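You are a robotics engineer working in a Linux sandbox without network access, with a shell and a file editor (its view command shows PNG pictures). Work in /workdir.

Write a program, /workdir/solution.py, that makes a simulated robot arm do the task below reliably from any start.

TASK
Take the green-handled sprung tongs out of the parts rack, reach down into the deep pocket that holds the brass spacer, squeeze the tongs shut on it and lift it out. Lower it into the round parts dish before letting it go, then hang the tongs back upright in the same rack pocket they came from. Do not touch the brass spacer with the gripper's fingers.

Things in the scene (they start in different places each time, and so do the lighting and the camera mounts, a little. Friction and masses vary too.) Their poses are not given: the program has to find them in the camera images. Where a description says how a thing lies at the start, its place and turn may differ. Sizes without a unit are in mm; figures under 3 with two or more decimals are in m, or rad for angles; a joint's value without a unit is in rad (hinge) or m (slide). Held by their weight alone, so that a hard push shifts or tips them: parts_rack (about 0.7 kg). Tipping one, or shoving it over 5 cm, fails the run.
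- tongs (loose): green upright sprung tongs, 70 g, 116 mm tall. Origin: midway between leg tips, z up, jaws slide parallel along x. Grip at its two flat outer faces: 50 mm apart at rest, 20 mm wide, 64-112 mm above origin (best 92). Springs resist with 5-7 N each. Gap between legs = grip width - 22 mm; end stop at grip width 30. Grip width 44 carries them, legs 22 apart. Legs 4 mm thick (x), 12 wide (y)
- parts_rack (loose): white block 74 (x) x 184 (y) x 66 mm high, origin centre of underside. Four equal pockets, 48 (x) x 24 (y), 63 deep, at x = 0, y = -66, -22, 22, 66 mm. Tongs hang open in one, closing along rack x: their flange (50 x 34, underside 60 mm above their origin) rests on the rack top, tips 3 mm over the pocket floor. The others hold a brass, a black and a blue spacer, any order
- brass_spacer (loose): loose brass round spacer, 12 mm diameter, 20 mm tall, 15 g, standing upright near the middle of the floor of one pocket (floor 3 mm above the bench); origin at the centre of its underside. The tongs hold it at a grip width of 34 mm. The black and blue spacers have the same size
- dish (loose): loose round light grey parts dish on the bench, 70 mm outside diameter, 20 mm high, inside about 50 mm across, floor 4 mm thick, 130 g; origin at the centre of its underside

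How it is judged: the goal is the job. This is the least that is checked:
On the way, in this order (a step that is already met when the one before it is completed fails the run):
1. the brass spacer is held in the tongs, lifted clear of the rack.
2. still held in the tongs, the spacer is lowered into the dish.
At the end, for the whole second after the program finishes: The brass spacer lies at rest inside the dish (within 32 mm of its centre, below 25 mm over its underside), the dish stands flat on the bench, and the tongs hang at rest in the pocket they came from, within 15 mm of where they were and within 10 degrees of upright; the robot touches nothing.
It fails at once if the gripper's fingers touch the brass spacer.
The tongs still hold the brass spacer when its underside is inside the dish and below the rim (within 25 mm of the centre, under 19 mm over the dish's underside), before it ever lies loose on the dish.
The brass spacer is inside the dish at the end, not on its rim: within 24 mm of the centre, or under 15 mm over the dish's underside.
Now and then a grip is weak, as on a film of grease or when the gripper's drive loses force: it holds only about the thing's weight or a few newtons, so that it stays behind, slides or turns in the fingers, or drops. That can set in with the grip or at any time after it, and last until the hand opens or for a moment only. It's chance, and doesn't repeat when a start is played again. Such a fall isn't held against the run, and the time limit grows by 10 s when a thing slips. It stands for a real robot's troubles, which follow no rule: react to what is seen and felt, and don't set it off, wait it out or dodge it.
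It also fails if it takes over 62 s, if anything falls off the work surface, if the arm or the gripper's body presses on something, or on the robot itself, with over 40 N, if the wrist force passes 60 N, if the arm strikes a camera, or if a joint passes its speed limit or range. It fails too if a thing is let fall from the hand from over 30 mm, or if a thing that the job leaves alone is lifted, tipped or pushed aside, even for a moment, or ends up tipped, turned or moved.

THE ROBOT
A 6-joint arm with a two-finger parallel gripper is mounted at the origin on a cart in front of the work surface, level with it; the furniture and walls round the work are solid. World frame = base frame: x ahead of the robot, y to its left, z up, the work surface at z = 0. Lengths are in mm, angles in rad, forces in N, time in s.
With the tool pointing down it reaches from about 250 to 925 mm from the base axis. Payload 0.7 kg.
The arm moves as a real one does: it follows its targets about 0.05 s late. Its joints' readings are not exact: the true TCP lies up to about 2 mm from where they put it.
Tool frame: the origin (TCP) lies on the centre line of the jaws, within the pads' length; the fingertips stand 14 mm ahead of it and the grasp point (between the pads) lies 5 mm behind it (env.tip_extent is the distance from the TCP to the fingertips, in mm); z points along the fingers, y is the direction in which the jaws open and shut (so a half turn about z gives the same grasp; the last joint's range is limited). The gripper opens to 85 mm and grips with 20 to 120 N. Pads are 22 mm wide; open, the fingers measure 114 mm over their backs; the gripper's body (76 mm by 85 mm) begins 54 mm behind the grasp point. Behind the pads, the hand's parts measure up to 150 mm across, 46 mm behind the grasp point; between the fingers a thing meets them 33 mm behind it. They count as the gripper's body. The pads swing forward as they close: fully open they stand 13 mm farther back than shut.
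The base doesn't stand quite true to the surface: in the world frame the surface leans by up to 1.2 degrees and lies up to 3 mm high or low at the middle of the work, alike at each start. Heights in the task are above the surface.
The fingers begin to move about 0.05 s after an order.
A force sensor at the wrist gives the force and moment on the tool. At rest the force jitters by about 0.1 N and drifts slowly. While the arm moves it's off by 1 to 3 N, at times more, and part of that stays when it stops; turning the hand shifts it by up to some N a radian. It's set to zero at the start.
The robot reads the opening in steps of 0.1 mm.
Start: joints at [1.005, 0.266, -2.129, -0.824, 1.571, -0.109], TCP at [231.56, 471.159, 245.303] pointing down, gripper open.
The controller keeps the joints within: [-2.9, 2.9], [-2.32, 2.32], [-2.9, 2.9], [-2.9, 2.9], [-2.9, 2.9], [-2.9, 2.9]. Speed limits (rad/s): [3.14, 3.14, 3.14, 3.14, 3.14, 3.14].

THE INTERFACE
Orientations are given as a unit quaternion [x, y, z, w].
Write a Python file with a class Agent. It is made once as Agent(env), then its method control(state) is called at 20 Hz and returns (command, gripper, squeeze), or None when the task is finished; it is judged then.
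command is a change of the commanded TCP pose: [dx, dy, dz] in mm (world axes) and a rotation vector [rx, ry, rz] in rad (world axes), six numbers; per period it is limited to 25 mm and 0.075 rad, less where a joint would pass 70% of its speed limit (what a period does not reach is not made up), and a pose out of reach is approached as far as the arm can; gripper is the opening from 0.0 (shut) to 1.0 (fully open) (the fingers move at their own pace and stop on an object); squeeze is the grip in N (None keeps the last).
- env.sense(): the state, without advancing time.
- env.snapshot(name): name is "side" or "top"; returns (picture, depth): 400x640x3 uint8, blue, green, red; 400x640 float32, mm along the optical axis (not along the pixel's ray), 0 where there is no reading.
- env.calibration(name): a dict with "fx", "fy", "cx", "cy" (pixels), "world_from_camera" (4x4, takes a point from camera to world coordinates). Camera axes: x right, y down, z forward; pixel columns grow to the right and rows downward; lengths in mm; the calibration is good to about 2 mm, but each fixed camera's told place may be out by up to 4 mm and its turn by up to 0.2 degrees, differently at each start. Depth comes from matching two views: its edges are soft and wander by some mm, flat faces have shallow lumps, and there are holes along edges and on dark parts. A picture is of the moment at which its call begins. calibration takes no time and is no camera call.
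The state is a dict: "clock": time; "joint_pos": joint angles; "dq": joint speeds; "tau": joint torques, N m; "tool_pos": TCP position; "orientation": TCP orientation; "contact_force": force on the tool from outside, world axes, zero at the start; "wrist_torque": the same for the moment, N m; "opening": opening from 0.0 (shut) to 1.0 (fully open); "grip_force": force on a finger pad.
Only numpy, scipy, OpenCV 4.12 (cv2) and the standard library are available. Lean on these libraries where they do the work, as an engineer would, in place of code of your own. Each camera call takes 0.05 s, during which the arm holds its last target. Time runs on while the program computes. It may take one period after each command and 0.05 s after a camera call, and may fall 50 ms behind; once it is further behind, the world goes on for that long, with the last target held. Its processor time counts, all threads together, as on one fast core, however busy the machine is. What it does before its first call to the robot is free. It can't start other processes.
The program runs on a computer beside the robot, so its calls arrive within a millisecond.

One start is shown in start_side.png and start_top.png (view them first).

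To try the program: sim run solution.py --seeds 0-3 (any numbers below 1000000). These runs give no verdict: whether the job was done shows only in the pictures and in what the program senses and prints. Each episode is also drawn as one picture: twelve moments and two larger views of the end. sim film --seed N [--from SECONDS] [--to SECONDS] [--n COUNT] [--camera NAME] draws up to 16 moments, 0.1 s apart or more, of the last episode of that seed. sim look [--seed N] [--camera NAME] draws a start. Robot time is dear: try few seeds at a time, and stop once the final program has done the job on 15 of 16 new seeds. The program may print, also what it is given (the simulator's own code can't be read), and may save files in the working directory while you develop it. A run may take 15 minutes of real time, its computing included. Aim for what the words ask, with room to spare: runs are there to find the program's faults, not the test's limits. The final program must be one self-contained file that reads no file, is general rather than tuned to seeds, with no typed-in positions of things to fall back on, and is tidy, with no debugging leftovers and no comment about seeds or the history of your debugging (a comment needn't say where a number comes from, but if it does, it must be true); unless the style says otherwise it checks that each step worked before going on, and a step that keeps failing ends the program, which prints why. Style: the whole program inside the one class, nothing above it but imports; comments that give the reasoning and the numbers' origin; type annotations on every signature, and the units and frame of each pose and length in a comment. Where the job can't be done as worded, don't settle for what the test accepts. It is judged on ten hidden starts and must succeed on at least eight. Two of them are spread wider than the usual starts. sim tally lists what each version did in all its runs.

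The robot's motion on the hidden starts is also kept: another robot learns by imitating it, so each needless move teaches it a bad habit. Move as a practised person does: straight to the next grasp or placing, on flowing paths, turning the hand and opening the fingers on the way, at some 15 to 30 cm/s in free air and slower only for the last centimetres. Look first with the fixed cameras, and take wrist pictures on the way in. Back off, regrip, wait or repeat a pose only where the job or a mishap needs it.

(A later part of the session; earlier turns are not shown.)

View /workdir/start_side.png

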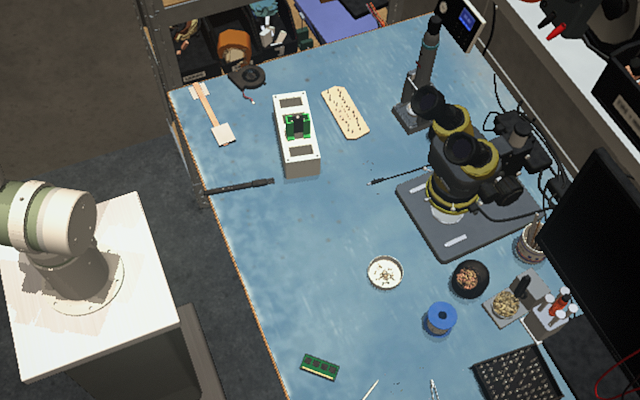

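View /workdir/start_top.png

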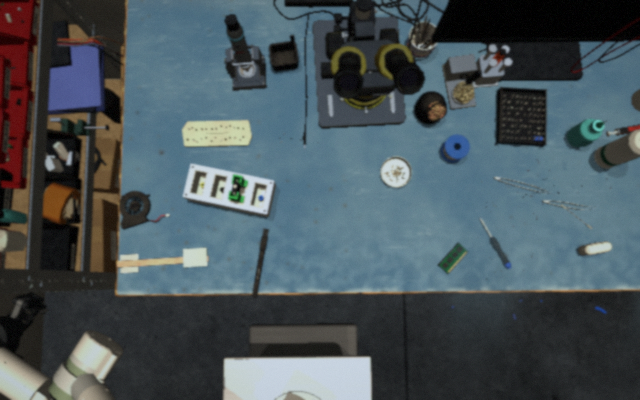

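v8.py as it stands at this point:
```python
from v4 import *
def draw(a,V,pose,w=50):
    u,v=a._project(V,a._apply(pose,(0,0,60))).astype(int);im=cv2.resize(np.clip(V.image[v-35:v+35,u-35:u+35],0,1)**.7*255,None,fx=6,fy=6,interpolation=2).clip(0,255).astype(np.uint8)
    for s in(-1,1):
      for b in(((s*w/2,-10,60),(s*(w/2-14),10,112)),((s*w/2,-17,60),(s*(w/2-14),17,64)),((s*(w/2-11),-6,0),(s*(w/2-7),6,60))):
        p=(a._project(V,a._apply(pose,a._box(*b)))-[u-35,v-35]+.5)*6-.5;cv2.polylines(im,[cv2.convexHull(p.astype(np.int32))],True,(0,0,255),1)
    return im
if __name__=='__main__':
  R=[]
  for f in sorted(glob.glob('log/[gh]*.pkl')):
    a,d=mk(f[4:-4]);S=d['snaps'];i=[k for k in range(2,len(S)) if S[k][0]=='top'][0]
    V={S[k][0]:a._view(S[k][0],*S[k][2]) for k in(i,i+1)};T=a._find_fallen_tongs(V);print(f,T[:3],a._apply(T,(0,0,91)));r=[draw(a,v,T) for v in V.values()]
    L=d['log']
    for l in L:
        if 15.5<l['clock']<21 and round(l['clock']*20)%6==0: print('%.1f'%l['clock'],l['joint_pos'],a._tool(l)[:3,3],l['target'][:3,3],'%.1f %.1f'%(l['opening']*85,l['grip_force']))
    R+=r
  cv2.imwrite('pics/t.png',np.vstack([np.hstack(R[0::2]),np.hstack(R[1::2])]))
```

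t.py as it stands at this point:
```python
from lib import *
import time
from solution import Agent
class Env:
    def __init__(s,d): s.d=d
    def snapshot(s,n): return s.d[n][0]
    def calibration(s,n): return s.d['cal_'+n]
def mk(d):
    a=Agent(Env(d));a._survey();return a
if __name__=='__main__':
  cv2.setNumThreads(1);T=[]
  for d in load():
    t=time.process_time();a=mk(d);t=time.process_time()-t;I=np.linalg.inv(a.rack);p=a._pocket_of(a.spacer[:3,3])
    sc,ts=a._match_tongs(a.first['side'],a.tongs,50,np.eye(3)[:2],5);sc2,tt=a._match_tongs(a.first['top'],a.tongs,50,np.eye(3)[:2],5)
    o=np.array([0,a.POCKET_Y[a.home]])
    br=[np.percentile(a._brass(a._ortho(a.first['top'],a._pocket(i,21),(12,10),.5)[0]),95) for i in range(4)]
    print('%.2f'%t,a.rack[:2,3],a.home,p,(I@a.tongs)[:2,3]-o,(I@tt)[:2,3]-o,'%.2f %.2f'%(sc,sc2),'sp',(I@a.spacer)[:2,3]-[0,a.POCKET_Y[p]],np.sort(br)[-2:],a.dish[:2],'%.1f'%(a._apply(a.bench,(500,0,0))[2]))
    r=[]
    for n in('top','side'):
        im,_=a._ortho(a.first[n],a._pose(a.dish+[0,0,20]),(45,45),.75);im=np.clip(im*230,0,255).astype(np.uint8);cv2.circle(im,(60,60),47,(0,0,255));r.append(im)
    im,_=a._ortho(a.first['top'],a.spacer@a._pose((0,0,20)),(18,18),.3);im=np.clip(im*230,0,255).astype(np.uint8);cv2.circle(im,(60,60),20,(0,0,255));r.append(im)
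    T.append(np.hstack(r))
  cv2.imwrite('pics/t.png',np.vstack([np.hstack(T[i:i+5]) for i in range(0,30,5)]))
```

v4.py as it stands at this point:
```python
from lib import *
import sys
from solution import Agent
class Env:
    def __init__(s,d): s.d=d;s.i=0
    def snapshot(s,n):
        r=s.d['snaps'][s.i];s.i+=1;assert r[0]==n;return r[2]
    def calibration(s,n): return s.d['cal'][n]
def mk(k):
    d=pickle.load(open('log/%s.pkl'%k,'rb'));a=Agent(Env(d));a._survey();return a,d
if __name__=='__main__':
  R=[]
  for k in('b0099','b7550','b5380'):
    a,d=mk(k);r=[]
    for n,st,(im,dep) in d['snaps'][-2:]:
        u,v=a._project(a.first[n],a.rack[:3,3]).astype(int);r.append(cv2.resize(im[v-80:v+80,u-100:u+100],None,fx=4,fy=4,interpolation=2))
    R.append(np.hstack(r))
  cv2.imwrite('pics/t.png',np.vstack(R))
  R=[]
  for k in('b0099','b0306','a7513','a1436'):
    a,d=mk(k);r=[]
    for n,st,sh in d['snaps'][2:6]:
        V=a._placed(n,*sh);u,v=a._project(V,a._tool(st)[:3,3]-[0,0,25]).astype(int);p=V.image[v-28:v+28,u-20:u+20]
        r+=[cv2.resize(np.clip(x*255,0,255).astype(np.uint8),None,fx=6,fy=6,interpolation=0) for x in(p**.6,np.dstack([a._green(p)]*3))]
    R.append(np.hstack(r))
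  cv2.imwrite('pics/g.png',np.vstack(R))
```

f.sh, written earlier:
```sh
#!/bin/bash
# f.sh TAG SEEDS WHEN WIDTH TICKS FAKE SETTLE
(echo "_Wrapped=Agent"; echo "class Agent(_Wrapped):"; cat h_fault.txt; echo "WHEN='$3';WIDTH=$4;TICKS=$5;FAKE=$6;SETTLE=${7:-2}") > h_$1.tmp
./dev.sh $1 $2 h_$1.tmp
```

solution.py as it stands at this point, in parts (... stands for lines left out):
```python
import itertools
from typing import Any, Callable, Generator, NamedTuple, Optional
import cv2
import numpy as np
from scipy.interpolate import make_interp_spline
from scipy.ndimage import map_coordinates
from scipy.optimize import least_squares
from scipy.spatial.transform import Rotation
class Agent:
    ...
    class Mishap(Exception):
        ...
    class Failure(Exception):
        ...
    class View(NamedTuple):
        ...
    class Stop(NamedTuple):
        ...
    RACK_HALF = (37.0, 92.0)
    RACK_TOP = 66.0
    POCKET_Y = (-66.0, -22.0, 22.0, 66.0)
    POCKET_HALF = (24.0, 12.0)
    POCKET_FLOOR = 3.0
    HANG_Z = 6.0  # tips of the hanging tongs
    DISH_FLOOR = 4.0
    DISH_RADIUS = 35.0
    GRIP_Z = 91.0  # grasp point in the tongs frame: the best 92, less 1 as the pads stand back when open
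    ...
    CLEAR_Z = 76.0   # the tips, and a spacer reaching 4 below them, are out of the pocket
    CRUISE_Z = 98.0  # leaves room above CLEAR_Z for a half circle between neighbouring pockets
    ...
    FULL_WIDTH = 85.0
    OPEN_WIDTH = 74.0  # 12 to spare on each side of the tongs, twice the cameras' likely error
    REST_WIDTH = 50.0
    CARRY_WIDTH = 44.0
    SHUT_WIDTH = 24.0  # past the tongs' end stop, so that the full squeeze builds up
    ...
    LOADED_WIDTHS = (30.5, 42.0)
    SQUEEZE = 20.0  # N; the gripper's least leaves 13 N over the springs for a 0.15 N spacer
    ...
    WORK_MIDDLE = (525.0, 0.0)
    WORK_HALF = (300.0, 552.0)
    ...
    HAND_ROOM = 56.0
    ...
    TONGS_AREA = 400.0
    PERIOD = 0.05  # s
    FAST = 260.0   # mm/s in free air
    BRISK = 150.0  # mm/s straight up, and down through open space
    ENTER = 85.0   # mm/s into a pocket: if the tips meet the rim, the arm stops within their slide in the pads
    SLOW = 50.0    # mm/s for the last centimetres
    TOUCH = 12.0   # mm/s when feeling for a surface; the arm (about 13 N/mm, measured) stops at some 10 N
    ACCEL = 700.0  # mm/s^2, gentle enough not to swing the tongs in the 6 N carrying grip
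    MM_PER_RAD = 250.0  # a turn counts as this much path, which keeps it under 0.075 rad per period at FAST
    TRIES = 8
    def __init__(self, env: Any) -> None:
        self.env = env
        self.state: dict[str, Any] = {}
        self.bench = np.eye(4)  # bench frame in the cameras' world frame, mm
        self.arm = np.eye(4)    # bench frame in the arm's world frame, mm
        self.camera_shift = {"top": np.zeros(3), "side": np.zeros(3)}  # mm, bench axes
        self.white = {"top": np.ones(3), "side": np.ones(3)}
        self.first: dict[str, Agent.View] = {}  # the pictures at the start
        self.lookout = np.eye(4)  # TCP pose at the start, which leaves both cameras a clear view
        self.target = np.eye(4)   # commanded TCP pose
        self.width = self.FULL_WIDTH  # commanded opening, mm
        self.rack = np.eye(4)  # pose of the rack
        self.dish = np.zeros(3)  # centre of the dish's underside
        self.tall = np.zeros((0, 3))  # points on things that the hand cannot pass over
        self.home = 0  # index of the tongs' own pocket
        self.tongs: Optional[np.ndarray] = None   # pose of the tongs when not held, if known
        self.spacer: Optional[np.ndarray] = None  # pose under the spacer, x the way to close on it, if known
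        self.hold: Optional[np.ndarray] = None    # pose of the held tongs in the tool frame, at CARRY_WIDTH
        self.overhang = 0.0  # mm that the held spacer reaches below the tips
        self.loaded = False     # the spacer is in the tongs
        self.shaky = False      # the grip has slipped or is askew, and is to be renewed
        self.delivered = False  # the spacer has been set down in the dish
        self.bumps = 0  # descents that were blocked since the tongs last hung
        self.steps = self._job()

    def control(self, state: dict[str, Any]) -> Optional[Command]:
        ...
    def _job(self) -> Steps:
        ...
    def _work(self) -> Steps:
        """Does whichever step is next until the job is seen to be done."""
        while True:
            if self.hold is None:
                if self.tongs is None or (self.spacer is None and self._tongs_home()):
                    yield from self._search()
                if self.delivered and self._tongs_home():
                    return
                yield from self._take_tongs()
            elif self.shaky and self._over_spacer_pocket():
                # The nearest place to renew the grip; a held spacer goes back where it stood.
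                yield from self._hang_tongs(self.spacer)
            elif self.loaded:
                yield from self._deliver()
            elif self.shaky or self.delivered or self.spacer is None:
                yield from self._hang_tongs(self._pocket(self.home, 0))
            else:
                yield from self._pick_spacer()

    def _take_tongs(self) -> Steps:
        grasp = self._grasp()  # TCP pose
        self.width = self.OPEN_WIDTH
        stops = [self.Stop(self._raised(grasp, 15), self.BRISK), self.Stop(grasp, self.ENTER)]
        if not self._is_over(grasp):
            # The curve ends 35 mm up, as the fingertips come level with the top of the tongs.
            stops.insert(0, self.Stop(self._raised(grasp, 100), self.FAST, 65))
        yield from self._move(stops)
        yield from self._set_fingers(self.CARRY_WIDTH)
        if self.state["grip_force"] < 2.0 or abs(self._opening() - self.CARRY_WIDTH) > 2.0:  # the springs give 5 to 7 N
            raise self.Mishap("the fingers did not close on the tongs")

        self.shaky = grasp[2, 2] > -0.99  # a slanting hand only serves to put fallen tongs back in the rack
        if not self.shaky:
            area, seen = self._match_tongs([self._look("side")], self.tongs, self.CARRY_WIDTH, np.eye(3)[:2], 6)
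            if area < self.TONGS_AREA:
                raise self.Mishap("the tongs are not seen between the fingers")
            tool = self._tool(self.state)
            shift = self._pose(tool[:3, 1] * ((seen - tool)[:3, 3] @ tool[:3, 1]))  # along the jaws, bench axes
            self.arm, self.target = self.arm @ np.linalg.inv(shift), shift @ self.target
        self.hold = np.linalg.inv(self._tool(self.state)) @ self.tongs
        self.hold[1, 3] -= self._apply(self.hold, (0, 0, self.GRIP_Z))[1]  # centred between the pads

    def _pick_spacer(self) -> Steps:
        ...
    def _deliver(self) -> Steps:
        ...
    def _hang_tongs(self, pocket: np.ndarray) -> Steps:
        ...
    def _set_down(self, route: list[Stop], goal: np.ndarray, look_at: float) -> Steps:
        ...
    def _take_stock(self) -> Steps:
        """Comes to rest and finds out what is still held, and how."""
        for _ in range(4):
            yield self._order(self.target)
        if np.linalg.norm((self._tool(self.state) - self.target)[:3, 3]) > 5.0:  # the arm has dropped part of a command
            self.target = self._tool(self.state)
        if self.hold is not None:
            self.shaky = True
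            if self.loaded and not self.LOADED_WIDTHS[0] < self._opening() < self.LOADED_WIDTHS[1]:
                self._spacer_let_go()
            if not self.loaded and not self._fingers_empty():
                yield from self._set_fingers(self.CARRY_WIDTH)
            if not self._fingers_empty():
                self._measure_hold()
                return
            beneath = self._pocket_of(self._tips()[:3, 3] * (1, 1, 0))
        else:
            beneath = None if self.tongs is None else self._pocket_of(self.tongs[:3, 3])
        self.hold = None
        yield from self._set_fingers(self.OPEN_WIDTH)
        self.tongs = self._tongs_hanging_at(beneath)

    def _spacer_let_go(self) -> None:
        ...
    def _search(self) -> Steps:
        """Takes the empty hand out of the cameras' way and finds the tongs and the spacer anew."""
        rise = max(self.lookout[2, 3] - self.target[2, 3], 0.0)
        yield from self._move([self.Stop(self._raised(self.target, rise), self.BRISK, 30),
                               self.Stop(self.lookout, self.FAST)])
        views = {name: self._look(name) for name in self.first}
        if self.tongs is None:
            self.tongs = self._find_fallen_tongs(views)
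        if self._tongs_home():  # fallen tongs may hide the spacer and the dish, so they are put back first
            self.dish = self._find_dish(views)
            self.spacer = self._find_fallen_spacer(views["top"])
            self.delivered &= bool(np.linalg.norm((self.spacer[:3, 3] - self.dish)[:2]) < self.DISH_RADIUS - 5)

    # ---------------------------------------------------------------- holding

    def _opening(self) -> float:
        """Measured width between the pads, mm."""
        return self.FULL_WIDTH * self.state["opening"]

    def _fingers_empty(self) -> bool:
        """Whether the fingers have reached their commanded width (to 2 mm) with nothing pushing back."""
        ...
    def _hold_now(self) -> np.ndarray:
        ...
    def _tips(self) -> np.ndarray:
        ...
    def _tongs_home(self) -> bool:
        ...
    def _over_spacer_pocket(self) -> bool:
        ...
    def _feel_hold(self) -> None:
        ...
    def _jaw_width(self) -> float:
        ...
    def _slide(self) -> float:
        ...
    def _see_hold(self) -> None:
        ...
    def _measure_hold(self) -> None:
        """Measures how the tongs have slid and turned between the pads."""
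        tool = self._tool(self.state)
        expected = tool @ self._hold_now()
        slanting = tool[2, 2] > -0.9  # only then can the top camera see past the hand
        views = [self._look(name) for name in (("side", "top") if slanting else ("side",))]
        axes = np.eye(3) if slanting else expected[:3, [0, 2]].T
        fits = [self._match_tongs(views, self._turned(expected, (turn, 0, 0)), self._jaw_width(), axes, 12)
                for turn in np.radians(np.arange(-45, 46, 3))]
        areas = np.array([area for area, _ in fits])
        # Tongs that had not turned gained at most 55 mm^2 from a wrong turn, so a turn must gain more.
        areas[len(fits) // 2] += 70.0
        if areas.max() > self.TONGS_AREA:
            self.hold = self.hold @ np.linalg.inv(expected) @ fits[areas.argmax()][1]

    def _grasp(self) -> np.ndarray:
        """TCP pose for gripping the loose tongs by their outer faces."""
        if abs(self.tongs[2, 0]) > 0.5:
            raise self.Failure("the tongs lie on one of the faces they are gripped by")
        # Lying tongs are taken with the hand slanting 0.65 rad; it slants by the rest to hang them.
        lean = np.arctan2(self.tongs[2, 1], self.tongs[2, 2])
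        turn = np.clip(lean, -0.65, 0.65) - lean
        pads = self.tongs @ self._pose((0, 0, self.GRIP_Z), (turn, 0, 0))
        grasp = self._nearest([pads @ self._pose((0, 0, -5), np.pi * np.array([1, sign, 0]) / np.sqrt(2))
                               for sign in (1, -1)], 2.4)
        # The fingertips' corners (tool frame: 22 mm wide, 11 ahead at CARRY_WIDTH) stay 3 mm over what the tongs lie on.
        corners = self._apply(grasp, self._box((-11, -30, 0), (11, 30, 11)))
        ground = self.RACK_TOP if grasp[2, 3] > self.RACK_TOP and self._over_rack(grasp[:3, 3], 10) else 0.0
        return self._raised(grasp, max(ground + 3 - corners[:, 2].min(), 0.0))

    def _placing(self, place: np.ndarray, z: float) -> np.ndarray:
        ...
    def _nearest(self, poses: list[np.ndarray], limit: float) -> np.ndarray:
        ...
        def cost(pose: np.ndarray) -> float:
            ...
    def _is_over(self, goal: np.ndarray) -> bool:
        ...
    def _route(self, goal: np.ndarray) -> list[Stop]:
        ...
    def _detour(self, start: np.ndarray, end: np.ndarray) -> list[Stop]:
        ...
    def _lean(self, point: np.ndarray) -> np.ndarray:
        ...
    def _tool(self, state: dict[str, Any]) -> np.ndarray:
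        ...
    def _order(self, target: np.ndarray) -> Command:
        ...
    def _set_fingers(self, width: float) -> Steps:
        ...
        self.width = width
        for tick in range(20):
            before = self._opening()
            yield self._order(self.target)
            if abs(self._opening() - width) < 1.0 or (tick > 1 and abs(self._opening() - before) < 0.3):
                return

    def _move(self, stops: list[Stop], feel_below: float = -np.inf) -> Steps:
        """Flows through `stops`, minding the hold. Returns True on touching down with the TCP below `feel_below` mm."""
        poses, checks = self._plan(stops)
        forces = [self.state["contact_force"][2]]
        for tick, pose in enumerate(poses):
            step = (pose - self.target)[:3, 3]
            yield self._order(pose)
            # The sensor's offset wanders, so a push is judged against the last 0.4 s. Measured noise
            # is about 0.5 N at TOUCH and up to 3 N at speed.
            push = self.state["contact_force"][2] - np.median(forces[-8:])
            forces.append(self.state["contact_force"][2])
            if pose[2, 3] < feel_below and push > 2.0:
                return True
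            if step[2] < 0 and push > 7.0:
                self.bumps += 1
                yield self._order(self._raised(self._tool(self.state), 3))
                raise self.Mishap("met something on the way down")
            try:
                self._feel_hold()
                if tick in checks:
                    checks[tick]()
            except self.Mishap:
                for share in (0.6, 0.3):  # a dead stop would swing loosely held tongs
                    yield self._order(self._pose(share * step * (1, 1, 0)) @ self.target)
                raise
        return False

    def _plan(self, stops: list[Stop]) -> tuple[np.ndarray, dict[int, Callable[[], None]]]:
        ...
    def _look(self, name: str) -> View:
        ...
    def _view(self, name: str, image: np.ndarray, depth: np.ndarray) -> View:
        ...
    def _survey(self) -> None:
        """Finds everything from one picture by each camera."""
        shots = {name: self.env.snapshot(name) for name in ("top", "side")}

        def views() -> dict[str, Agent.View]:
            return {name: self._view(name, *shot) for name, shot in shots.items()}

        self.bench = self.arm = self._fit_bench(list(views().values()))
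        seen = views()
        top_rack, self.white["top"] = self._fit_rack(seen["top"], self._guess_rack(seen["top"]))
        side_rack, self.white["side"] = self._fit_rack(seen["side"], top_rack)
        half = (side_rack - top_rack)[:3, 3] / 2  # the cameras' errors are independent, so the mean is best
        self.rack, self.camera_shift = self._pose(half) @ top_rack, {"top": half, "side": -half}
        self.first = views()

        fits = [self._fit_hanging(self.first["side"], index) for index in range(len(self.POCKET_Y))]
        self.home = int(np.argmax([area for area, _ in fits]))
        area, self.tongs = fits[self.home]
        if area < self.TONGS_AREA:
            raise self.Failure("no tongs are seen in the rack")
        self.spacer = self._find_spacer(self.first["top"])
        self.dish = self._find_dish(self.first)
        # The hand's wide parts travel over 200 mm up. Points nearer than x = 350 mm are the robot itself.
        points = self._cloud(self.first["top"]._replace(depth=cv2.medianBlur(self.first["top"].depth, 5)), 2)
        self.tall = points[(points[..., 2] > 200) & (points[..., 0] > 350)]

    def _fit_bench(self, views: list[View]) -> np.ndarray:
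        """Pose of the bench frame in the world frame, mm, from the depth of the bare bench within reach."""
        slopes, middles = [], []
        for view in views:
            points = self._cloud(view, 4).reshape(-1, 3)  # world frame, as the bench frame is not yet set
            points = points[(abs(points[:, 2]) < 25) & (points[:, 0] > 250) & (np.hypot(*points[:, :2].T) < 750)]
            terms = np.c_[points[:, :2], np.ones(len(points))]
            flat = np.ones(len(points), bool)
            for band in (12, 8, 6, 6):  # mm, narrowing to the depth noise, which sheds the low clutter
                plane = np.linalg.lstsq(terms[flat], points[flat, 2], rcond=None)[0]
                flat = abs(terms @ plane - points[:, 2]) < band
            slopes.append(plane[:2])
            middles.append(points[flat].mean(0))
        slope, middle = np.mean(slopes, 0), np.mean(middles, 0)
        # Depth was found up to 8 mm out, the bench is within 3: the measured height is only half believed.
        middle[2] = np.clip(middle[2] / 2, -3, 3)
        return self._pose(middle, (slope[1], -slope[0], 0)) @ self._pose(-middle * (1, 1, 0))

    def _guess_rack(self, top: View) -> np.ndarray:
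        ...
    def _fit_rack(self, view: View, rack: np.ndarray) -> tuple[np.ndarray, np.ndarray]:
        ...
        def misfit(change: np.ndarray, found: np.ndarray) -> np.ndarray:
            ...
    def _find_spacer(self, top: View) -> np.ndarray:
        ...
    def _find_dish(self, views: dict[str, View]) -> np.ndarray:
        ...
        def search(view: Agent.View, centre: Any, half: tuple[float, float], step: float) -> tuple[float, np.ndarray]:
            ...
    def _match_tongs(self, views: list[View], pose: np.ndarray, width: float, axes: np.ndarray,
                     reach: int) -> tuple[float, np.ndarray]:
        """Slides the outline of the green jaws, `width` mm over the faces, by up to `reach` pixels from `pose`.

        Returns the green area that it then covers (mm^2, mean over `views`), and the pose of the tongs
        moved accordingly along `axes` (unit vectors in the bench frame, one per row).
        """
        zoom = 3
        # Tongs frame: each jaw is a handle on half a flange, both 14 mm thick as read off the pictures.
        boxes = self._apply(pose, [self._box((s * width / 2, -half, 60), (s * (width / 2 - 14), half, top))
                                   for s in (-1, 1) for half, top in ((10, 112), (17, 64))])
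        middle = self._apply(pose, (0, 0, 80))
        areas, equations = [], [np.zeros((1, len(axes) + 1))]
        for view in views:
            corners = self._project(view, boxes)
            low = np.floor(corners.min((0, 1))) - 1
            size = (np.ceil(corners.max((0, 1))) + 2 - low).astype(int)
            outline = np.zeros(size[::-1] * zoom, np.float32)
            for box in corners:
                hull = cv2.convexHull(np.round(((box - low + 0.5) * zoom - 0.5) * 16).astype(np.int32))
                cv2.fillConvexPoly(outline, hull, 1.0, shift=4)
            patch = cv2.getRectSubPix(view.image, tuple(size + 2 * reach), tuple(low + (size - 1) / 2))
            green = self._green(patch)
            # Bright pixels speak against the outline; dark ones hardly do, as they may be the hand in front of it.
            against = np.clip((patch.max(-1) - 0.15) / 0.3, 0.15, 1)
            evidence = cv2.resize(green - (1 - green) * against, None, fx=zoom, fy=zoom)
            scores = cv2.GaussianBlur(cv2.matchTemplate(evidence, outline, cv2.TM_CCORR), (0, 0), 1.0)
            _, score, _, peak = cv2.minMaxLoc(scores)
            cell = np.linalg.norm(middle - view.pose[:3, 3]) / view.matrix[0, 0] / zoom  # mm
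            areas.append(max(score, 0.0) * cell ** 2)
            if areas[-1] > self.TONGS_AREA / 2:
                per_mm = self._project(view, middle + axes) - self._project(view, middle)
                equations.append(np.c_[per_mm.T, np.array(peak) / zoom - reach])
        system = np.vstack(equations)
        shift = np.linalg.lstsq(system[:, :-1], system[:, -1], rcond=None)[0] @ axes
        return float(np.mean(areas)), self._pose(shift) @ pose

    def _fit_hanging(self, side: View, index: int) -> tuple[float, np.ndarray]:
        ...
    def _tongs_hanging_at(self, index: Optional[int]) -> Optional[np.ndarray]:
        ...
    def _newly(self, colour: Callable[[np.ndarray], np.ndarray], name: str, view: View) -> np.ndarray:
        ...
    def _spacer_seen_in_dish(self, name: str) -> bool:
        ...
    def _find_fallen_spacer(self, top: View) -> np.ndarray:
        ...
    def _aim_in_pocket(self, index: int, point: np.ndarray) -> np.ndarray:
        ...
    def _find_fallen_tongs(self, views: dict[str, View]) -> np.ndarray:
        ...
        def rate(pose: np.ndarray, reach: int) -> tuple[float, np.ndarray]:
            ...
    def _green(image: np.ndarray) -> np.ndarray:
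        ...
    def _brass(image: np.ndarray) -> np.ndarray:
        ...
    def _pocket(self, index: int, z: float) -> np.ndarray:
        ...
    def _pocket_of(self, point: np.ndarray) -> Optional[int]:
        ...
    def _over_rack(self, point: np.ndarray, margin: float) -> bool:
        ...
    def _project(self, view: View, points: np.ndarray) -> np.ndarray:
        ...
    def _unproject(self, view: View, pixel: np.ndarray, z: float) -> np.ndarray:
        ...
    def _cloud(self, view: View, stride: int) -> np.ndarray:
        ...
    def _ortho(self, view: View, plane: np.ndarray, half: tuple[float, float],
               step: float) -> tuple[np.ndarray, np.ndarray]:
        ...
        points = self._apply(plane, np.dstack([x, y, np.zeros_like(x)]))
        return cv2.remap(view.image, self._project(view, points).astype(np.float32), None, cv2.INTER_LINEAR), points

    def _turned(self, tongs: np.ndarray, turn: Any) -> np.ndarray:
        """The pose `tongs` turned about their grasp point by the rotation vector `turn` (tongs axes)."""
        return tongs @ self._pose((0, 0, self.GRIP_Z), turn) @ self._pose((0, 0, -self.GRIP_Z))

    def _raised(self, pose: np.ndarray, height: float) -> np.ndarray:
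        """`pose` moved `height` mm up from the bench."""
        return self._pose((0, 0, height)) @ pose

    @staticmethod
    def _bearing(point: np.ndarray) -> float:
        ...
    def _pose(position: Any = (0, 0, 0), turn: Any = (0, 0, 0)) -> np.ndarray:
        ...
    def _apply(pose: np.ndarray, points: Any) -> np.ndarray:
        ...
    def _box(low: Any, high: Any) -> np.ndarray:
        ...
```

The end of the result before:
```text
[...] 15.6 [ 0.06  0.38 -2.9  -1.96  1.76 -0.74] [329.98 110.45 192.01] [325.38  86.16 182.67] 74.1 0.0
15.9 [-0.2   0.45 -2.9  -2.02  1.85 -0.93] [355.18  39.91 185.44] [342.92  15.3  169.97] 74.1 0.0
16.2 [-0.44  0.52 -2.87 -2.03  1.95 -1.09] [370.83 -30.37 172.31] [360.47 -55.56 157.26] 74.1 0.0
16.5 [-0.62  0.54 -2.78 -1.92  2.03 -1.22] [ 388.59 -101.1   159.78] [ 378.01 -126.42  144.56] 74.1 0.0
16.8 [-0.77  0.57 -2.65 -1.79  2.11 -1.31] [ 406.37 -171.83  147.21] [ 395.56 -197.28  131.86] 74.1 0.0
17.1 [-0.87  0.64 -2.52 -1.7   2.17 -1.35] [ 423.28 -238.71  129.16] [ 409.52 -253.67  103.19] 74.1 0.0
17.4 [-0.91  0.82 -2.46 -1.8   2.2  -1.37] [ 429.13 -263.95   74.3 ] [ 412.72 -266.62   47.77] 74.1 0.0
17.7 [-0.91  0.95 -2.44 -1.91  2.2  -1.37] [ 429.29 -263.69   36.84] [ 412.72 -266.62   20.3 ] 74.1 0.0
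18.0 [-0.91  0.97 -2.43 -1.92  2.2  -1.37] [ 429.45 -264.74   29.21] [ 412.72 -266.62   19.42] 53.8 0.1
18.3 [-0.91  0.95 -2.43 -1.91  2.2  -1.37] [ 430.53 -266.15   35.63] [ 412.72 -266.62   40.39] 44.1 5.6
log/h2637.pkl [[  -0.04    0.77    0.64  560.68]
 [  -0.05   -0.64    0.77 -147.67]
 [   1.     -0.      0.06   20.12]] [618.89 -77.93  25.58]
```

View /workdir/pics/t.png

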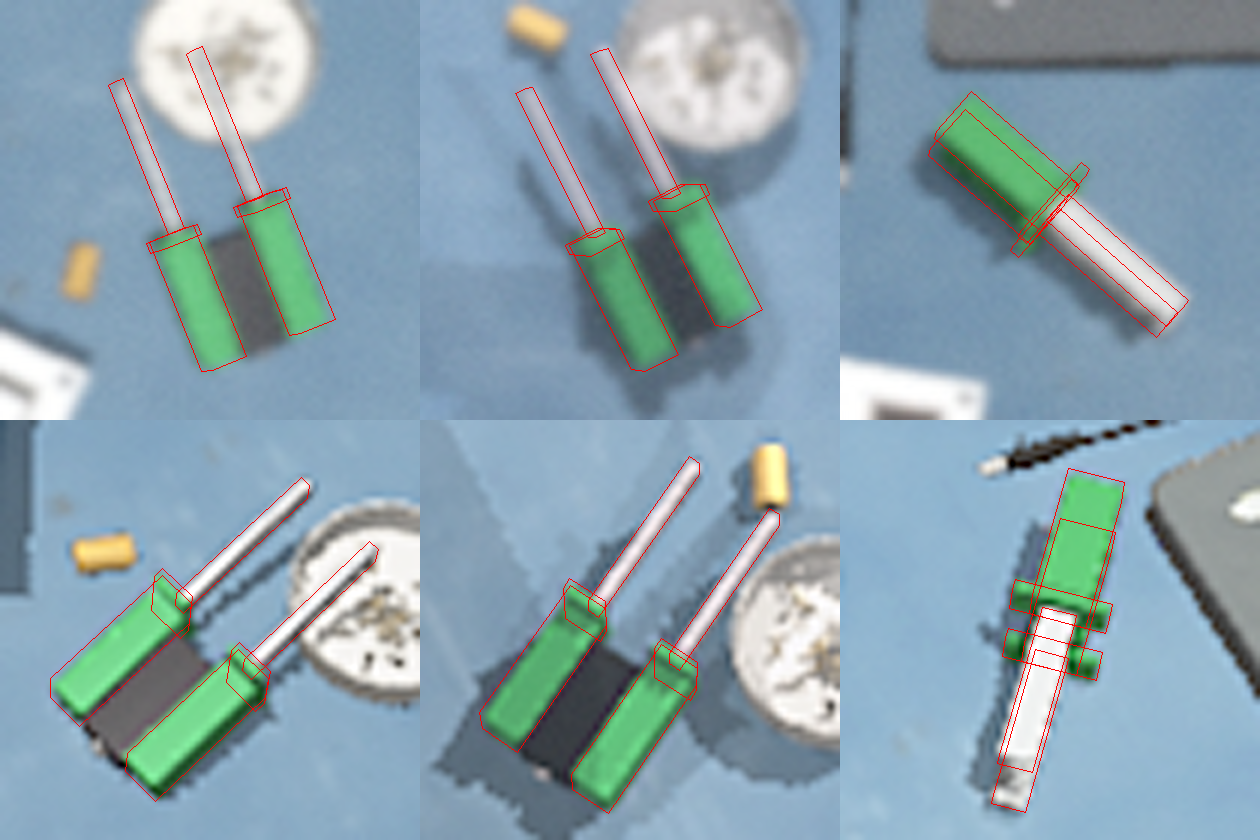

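```bash
cd /workdir; cat > v9.py <<'E'
from v8 import *
a,d=mk(sys.argv[1]);L=d['log'];S=d['snaps'];R=[]
# recover the arm shift from the first grip
st=S[2][1];l=min(L,key=lambda l:abs(l['clock']-st['clock']-.1));tool=a._tool(st);_,seen=a._match_tongs([a._view('side',*S[2][2])],a.tongs,44,np.eye(3)[:2],6)
a.arm=a.arm@np.linalg.inv(a._pose(tool[:3,1]*((seen-tool)[:3,3]@tool[:3,1])))
for k in range(2,len(S)-1):
    if S[k][0]=='side' and S[k+1][0]=='top':
        st=S[k][1];b=[l for l in L if l['clock']<st['clock']-.01][-1];af=[l for l in L if l['clock']>st['clock']+.05]
        if b['hold'] is None or not af: continue
        af=af[0];V=[a._view(S[j][0],*S[j][2]) for j in(k,k+1)];tool=a._tool(st);e=tool@b['hold'];n=tool@af['hold'];I=np.linalg.inv(a._pocket(a.home,0))
        fits=[a._match_tongs(V,a._turned(e,(t,0,0)),44,np.eye(3),12) for t in np.radians(np.arange(-15,16,3))]
        print('%.1f'%st['clock'],(I@e)[:3,3],(I@n)[:3,3],np.array([f[0] for f in fits]).round(),(I@fits[np.argmax([f[0] for f in fits])][1])[:3,3])
        R.append(np.vstack([draw(a,v,n,44) for v in V]))
cv2.imwrite('pics/t.png',np.hstack(R))
E
python3 v9.py g5750
```

View /workdir/pics/t.png

```text
7.7 [  86.84 -100.16   99.98] [  86.84 -100.16   99.98] [0. 0. 0. 0. 0. 0. 0. 0. 0. 0. 0.] [  85.81 -123.7   103.05]
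20.1 [ 1.35  0.61 82.95] [ 2.57 -2.22 79.32] [666. 709. 757. 799. 843. 869. 895. 907. 909. 896. 859.] [ 2.61  8.2  83.57]
21.2 [-1.52 -0.23 61.85] [-1.11 -0.72 62.71] [679. 719. 765. 813. 848. 877. 902. 920. 920. 903. 867.] [-1.09  6.4  66.62]
22.4 [-0.43  0.26 61.52] [-0.57  0.23 64.02] [716. 756. 798. 845. 881. 908. 932. 946. 943. 922. 880.] [-0.7   6.48 67.98]
23.6 [-0.36  6.73 62.08] [-0.34  6.05 64.39] [724. 769. 810. 856. 890. 917. 947. 964. 967. 950. 910.] [-0.38 16.28 70.03]
24.8 [ 0.14 -5.27 82.91] [ 0.1  -5.12 82.87] [718. 760. 804. 851. 886. 916. 944. 968. 972. 951. 902.] [ 0.08  5.23 88.37]
```

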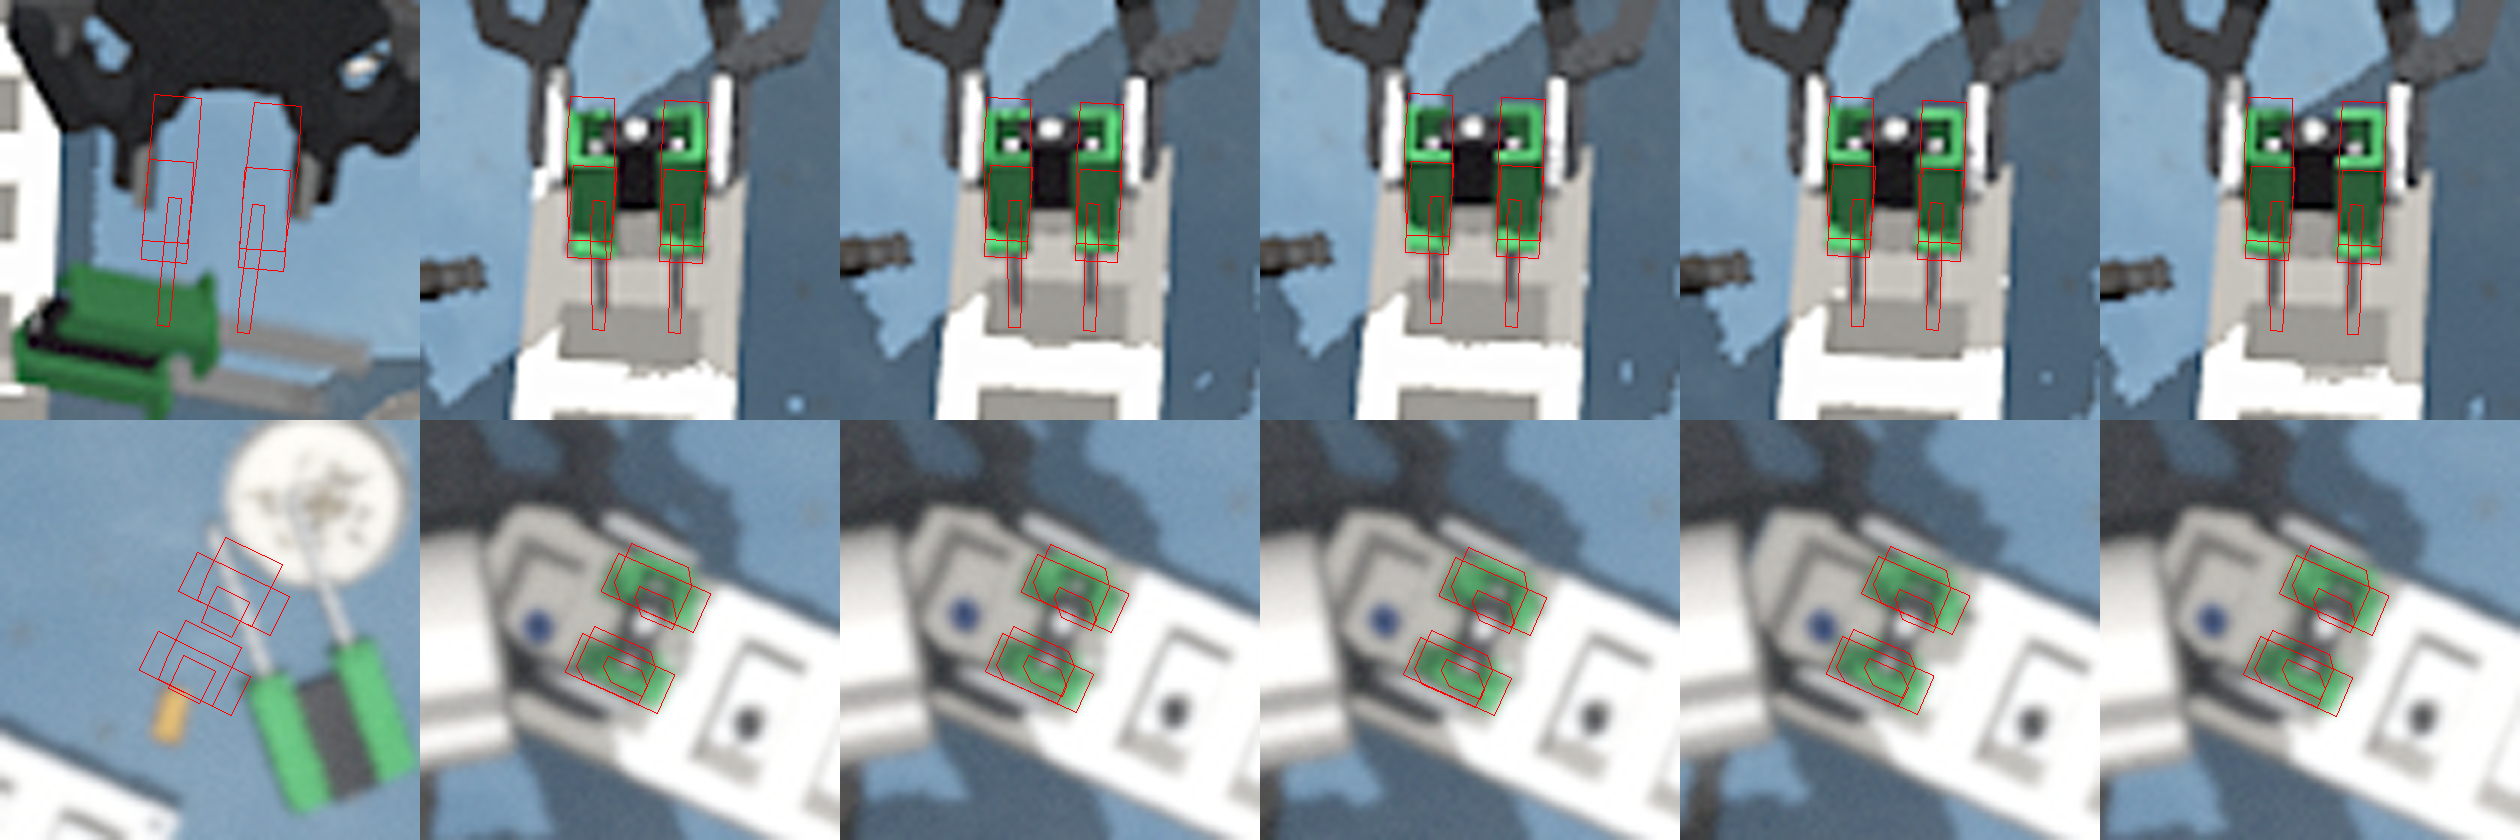

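```bash
cd /workdir; cat > t3.py <<'E'
from t import *
import types
src=open('solution.py').read();A=[mk(d) for d in load()]
for top,lo in((112,60),(110,60),(110,61),(109,61)):
    m={};exec(src.replace("(10, 112)","(10, %d)"%top).replace("-half, 60)","-half, %d)"%lo),m);f=m['Agent']._match_tongs;T=np.arange(-12,13,1.5)
    for names in(('side',),('side','top')):
        R=[];Z=[]
        for a in A:
            F=[f(a,[a.first[n] for n in names],a._turned(a.tongs,(np.radians(t),0,0)),50,np.eye(3)[:len(names)+1],4) for t in T];k=np.argmax([x[0] for x in F]);R.append(T[k]);Z.append((np.linalg.inv(a.tongs)@F[k][1])[:3,3])
        print(top,lo,names,np.mean(R).round(1),np.std(R).round(1),np.mean(Z,0),np.std(Z,0))
E
python3 t3.py
```

```text
112 60 ('side',) 3.0 1.1 [-0.01  4.6   0.14] [0.14 1.74 0.1 ]
112 60 ('side', 'top') 2.0 0.9 [-0.12  2.26  1.14] [0.26 1.2  1.15]
110 60 ('side',) 1.2 1.1 [0.17 2.43 0.03] [0.25 1.68 0.04]
110 60 ('side', 'top') 0.8 0.8 [-0.18  0.72  1.97] [0.28 1.34 0.93]
110 61 ('side',) 0.2 1.2 [0.01 0.74 0.02] [0.14 1.79 0.02]
110 61 ('side', 'top') 0.3 1.0 [-0.13  0.03  1.11] [0.27 1.44 1.  ]
109 61 ('side',) -0.5 1.5 [ 0.15 -0.12  0.04] [0.23 2.27 0.04]
109 61 ('side', 'top') -0.2 1.0 [-0.13 -0.58  1.46] [0.26 1.44 1.04]
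```

```bash
cd /workdir; python3 - <<'E'
s=open('solution.py').read()
def rep(a,b):
    global s
    assert s.count(a)==1,a
    s=s.replace(a,b)
def cut(a,b,new):
    global s
    i=s.index(a);j=s.index(b,i);s=s[:i]+new+s[j:]
rep("(10, 112)","(10, 110)");rep("-half, 60)","-half, 61)")
rep("        # Tongs frame: each jaw is a handle on half a flange, both 14 mm thick as read off the pictures.\n",
"        # Tongs frame: each jaw is a handle on half a flange. Fitted to pictures, the green that shows\n        # is 14 mm thick and reaches from 61 to 110 mm.\n")
cut("        # Tongs that had not turned gained","        if areas.max()",'''        if not slanting:  # seen from the side alone, unturned tongs gained up to 30 mm^2 from a wrong turn
            areas[len(fits) // 2] += 35.0
''')
cut("        for _ in range(4):\n            yield self._order","        if self.hold is not None:\n            self.shaky","        yield from self._settle()\n")
rep('''    def _move(self''','''    def _settle(self) -> Steps:
        """Lets the arm come to rest. At a joint's limit it drops commands, so the target is checked against it."""
        for _ in range(4):
            yield self._order(self.target)
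        if np.linalg.norm((self._tool(self.state) - self.target)[:3, 3]) > 3.0:  # mm; it settles to about 1
            self.target = self._tool(self.state)

    def _move(self''')
cut("        if not self._is_over(grasp):","        yield from self._move(stops)",'''        self.shaky = grasp[2, 2] > -0.99  # a slanting hand only serves to put fallen tongs back in the rack
        if self.shaky:
            # Slanting on the way would fold the elbow to its limit, so the hand comes upright and slants at the end.
            yield from self._move([self.Stop(self._upright(self._raised(grasp, 190)), self.FAST, 60),
                                   self.Stop(self._raised(grasp, 70), self.FAST)])
            yield from self._settle()
        elif not self._is_over(grasp):
            # The curve ends 35 mm up, as the fingertips come level with the top of the tongs.
            stops.insert(0, self.Stop(self._raised(grasp, 100), self.FAST, 65))
''')
rep('''        self.shaky = grasp[2, 2] > -0.99  # a slanting hand only serves to put fallen tongs back in the rack
        if not self.shaky:''','''        if not self.shaky:''')
rep('''        yield from self._move([self.Stop(self._raised(self.target, rise), self.BRISK, 30),
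                               self.Stop(self.lookout, self.FAST)])
''','''        yield from self._move([self.Stop(self._raised(self.target, rise / 2), self.BRISK, 20),
                               self.Stop(self._upright(self._raised(self.target, rise)), self.FAST, 40),
                               self.Stop(self.lookout, self.FAST)])
        yield from self._settle()
''')
rep('''    def _raised(self''','''    def _upright(self, tool: np.ndarray) -> np.ndarray:
        """The TCP pose `tool` with the fingers swung the shortest way to point straight down."""
        swing = Rotation.align_vectors([(0, 0, 1)], [-tool[:3, 2]])[0].as_rotvec()
        return tool @ self._pose(turn=tool[:3, :3].T @ swing)

    def _raised(self''')
rep('''        if abs(self.tongs[2, 0]) > 0.5:
            raise self.Failure("the tongs lie on one of the faces they are gripped by")
''','')
rep('''                yield from self._take_tongs()
''','''                yield from self._topple_tongs() if abs(self.tongs[2, 0]) > 0.6 else self._take_tongs()
''')
rep('''    # ---------------------------------------------------------------- holding
''','''    def _topple_tongs(self) -> Steps:
        """Pushes over tongs that lie on one of their grip faces, so that both faces can be reached."""
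        handle = self._apply(self.tongs, (0, 0, self.GRIP_Z))
        across = self.tongs[:3, 1] * (1, 1, 0) / np.linalg.norm(self.tongs[:2, 1])

        def clutter(way: np.ndarray) -> float:
            """Height of what stands where they would land, mm."""
            near = np.linalg.norm(self.scene[:, :2] - (handle + 55 * way)[:2], axis=1) < 40
            return float(self.scene[near, 2].max(initial=0.0))

        way = min((across, -across), key=clutter)
        # The shut fingers push with their 22 mm wide edge, their tips 8 mm above the middle of the tongs.
        yaw = np.arctan2(way[1], way[0])
        hand = self._nearest([self._pose(handle + (0, 0, 22), (0, 0, turn)) @ self._pose(turn=(np.pi, 0, 0))
                              for turn in (yaw, yaw + np.pi)], 2.4)  # TCP pose over the handle
        start, end = self._pose(-35 * way) @ hand, self._pose(20 * way) @ hand
        self.width, self.tongs = 0.0, None
        yield from self._move([self.Stop(self._raised(start, 130), self.FAST, 65), self.Stop(start, self.ENTER, 8),
                               self.Stop(end, self.SLOW)])
        raise self.Mishap("the tongs lay on a grip face and had to be pushed over")

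    # ---------------------------------------------------------------- holding
''')
cut("        # The hand's wide parts travel","    def _fit_bench",'''        points = self._cloud(self.first["top"]._replace(depth=cv2.medianBlur(self.first["top"].depth, 5)), 2)
        self.scene = points[points[..., 0] > 350]  # mm; anything tall that is nearer is the robot itself
        self.tall = self.scene[self.scene[:, 2] > 200]  # mm; lower things pass under the hand's wide parts

''')
rep('''        self.tall = np.zeros((0, 3))  # points on things that the hand cannot pass over
''','''        self.scene = np.zeros((0, 3))  # points on everything that the top camera saw at the start
        self.tall = np.zeros((0, 3))   # those of them that the hand cannot pass over
''')
open('solution.py','w').write(s)
E
cat > t4.py <<'E'
from v4 import *
R=[]
for f in sorted(glob.glob('log/[abc]*.pkl')):
    a,d=mk(f[4:-4]);L=d['log']
    st=d['snaps'][2][1];tool=a._tool(st);ar,seen=a._match_tongs([a._view('side',*d['snaps'][2][2])],a.tongs,44,np.eye(3)[:2],6)
    for n,st,sh in d['snaps'][3:7]:
        l=min(L,key=lambda l:abs(l['clock']-st['clock']))
        if l['hold'] is None: continue
        a.state=st;a.hold=l['hold'];V=a._view(n,*sh);e=a._tool(st)@a._hold_now();A=np.arange(-15,16,3)
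        F=[a._match_tongs([V],a._turned(e,(np.radians(t),0,0)),a._jaw_width(),e[:3,[0,2]].T,12) for t in A];S=[x[0] for x in F]
        R.append((A[np.argmax(S)],max(S)-S[5],S[5],(F[5][1]-e)[2,3]))
R=np.array(R);print(R.mean(0),R.std(0),R.min(0),R.max(0))
E
python3 t4.py
./f.sh k 25 's.loaded and not onrack and dd<120' 60 5 0;  ./f.sh l 27 's.delivered and dd>80' 60 5 0;  ./f.sh m 30-31 's.delivered and onrack' 60 5 0
```

```text
[   1.96    6.33 1087.2    -0.47] [  2.79   8.58 216.16   1.22] [ -3.     0.   477.81  -3.77] [  12.     33.81 1491.26    3.49]
seed 25: ran (45.63 s, 0.97 s of it while the program computed)
   {'wrist_N': 12.18, 'joint_speed': 0.41}
    INJECT 8.21 [ 529. -175.   98.]
    At 8.5 s: the tongs lost the spacer.
    At 8.9 s: the tongs slipped out of the fingers.
    Done: the spacer is in the dish and the tongs hang in their pocket.
    log k7420
seed 25 drawn, picture: /workdir/pics/film_60_25.png
1 run
seed 27: stopped at 48.53 s: the force at the wrist passed 60 N (48.53 s, 2.64 s of it while the program computed)
   {'wrist_N': 62.59, 'joint_speed': 0.29}
    INJECT 9.99 [ 557. -157.   98.]
    At 10.2 s: the springs forced the fingers open.
    At 19.4 s: met something on the way down.
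    At 29.1 s: met something on the way down.
    At 38.8 s: met something on the way down.
seed 27 drawn, picture: /workdir/pics/film_61_27.png
1 run
seed 30: ran (27.09 s, 0.89 s of it while the program computed)
   {'wrist_N': 9.59, 'joint_speed': 0.36}
    INJECT 9.85 [513. -49.  98.]
    At 10.1 s: the springs forced the fingers open.
    Done: the spacer is in the dish and the tongs hang in their pocket.
    log m2659
seed 31: ran (26.31 s, 1.01 s of it while the program computed)
   {'wrist_N': 11.88, 'joint_speed': 0.28}
    INJECT 9.69 [504. -19.  98.]
    At 9.9 s: the springs forced the fingers open.
    At 19.6 s: met something on the way down.
    At 22.5 s: nothing was met where the surface should be.
    Done: the spacer is in the dish and the tongs hang in their pocket.
    log m5179
seed 30 drawn, picture: /workdir/pics/film_63_30.png
seed 31 drawn, picture: /workdir/pics/film_63_31.png
2 run
```

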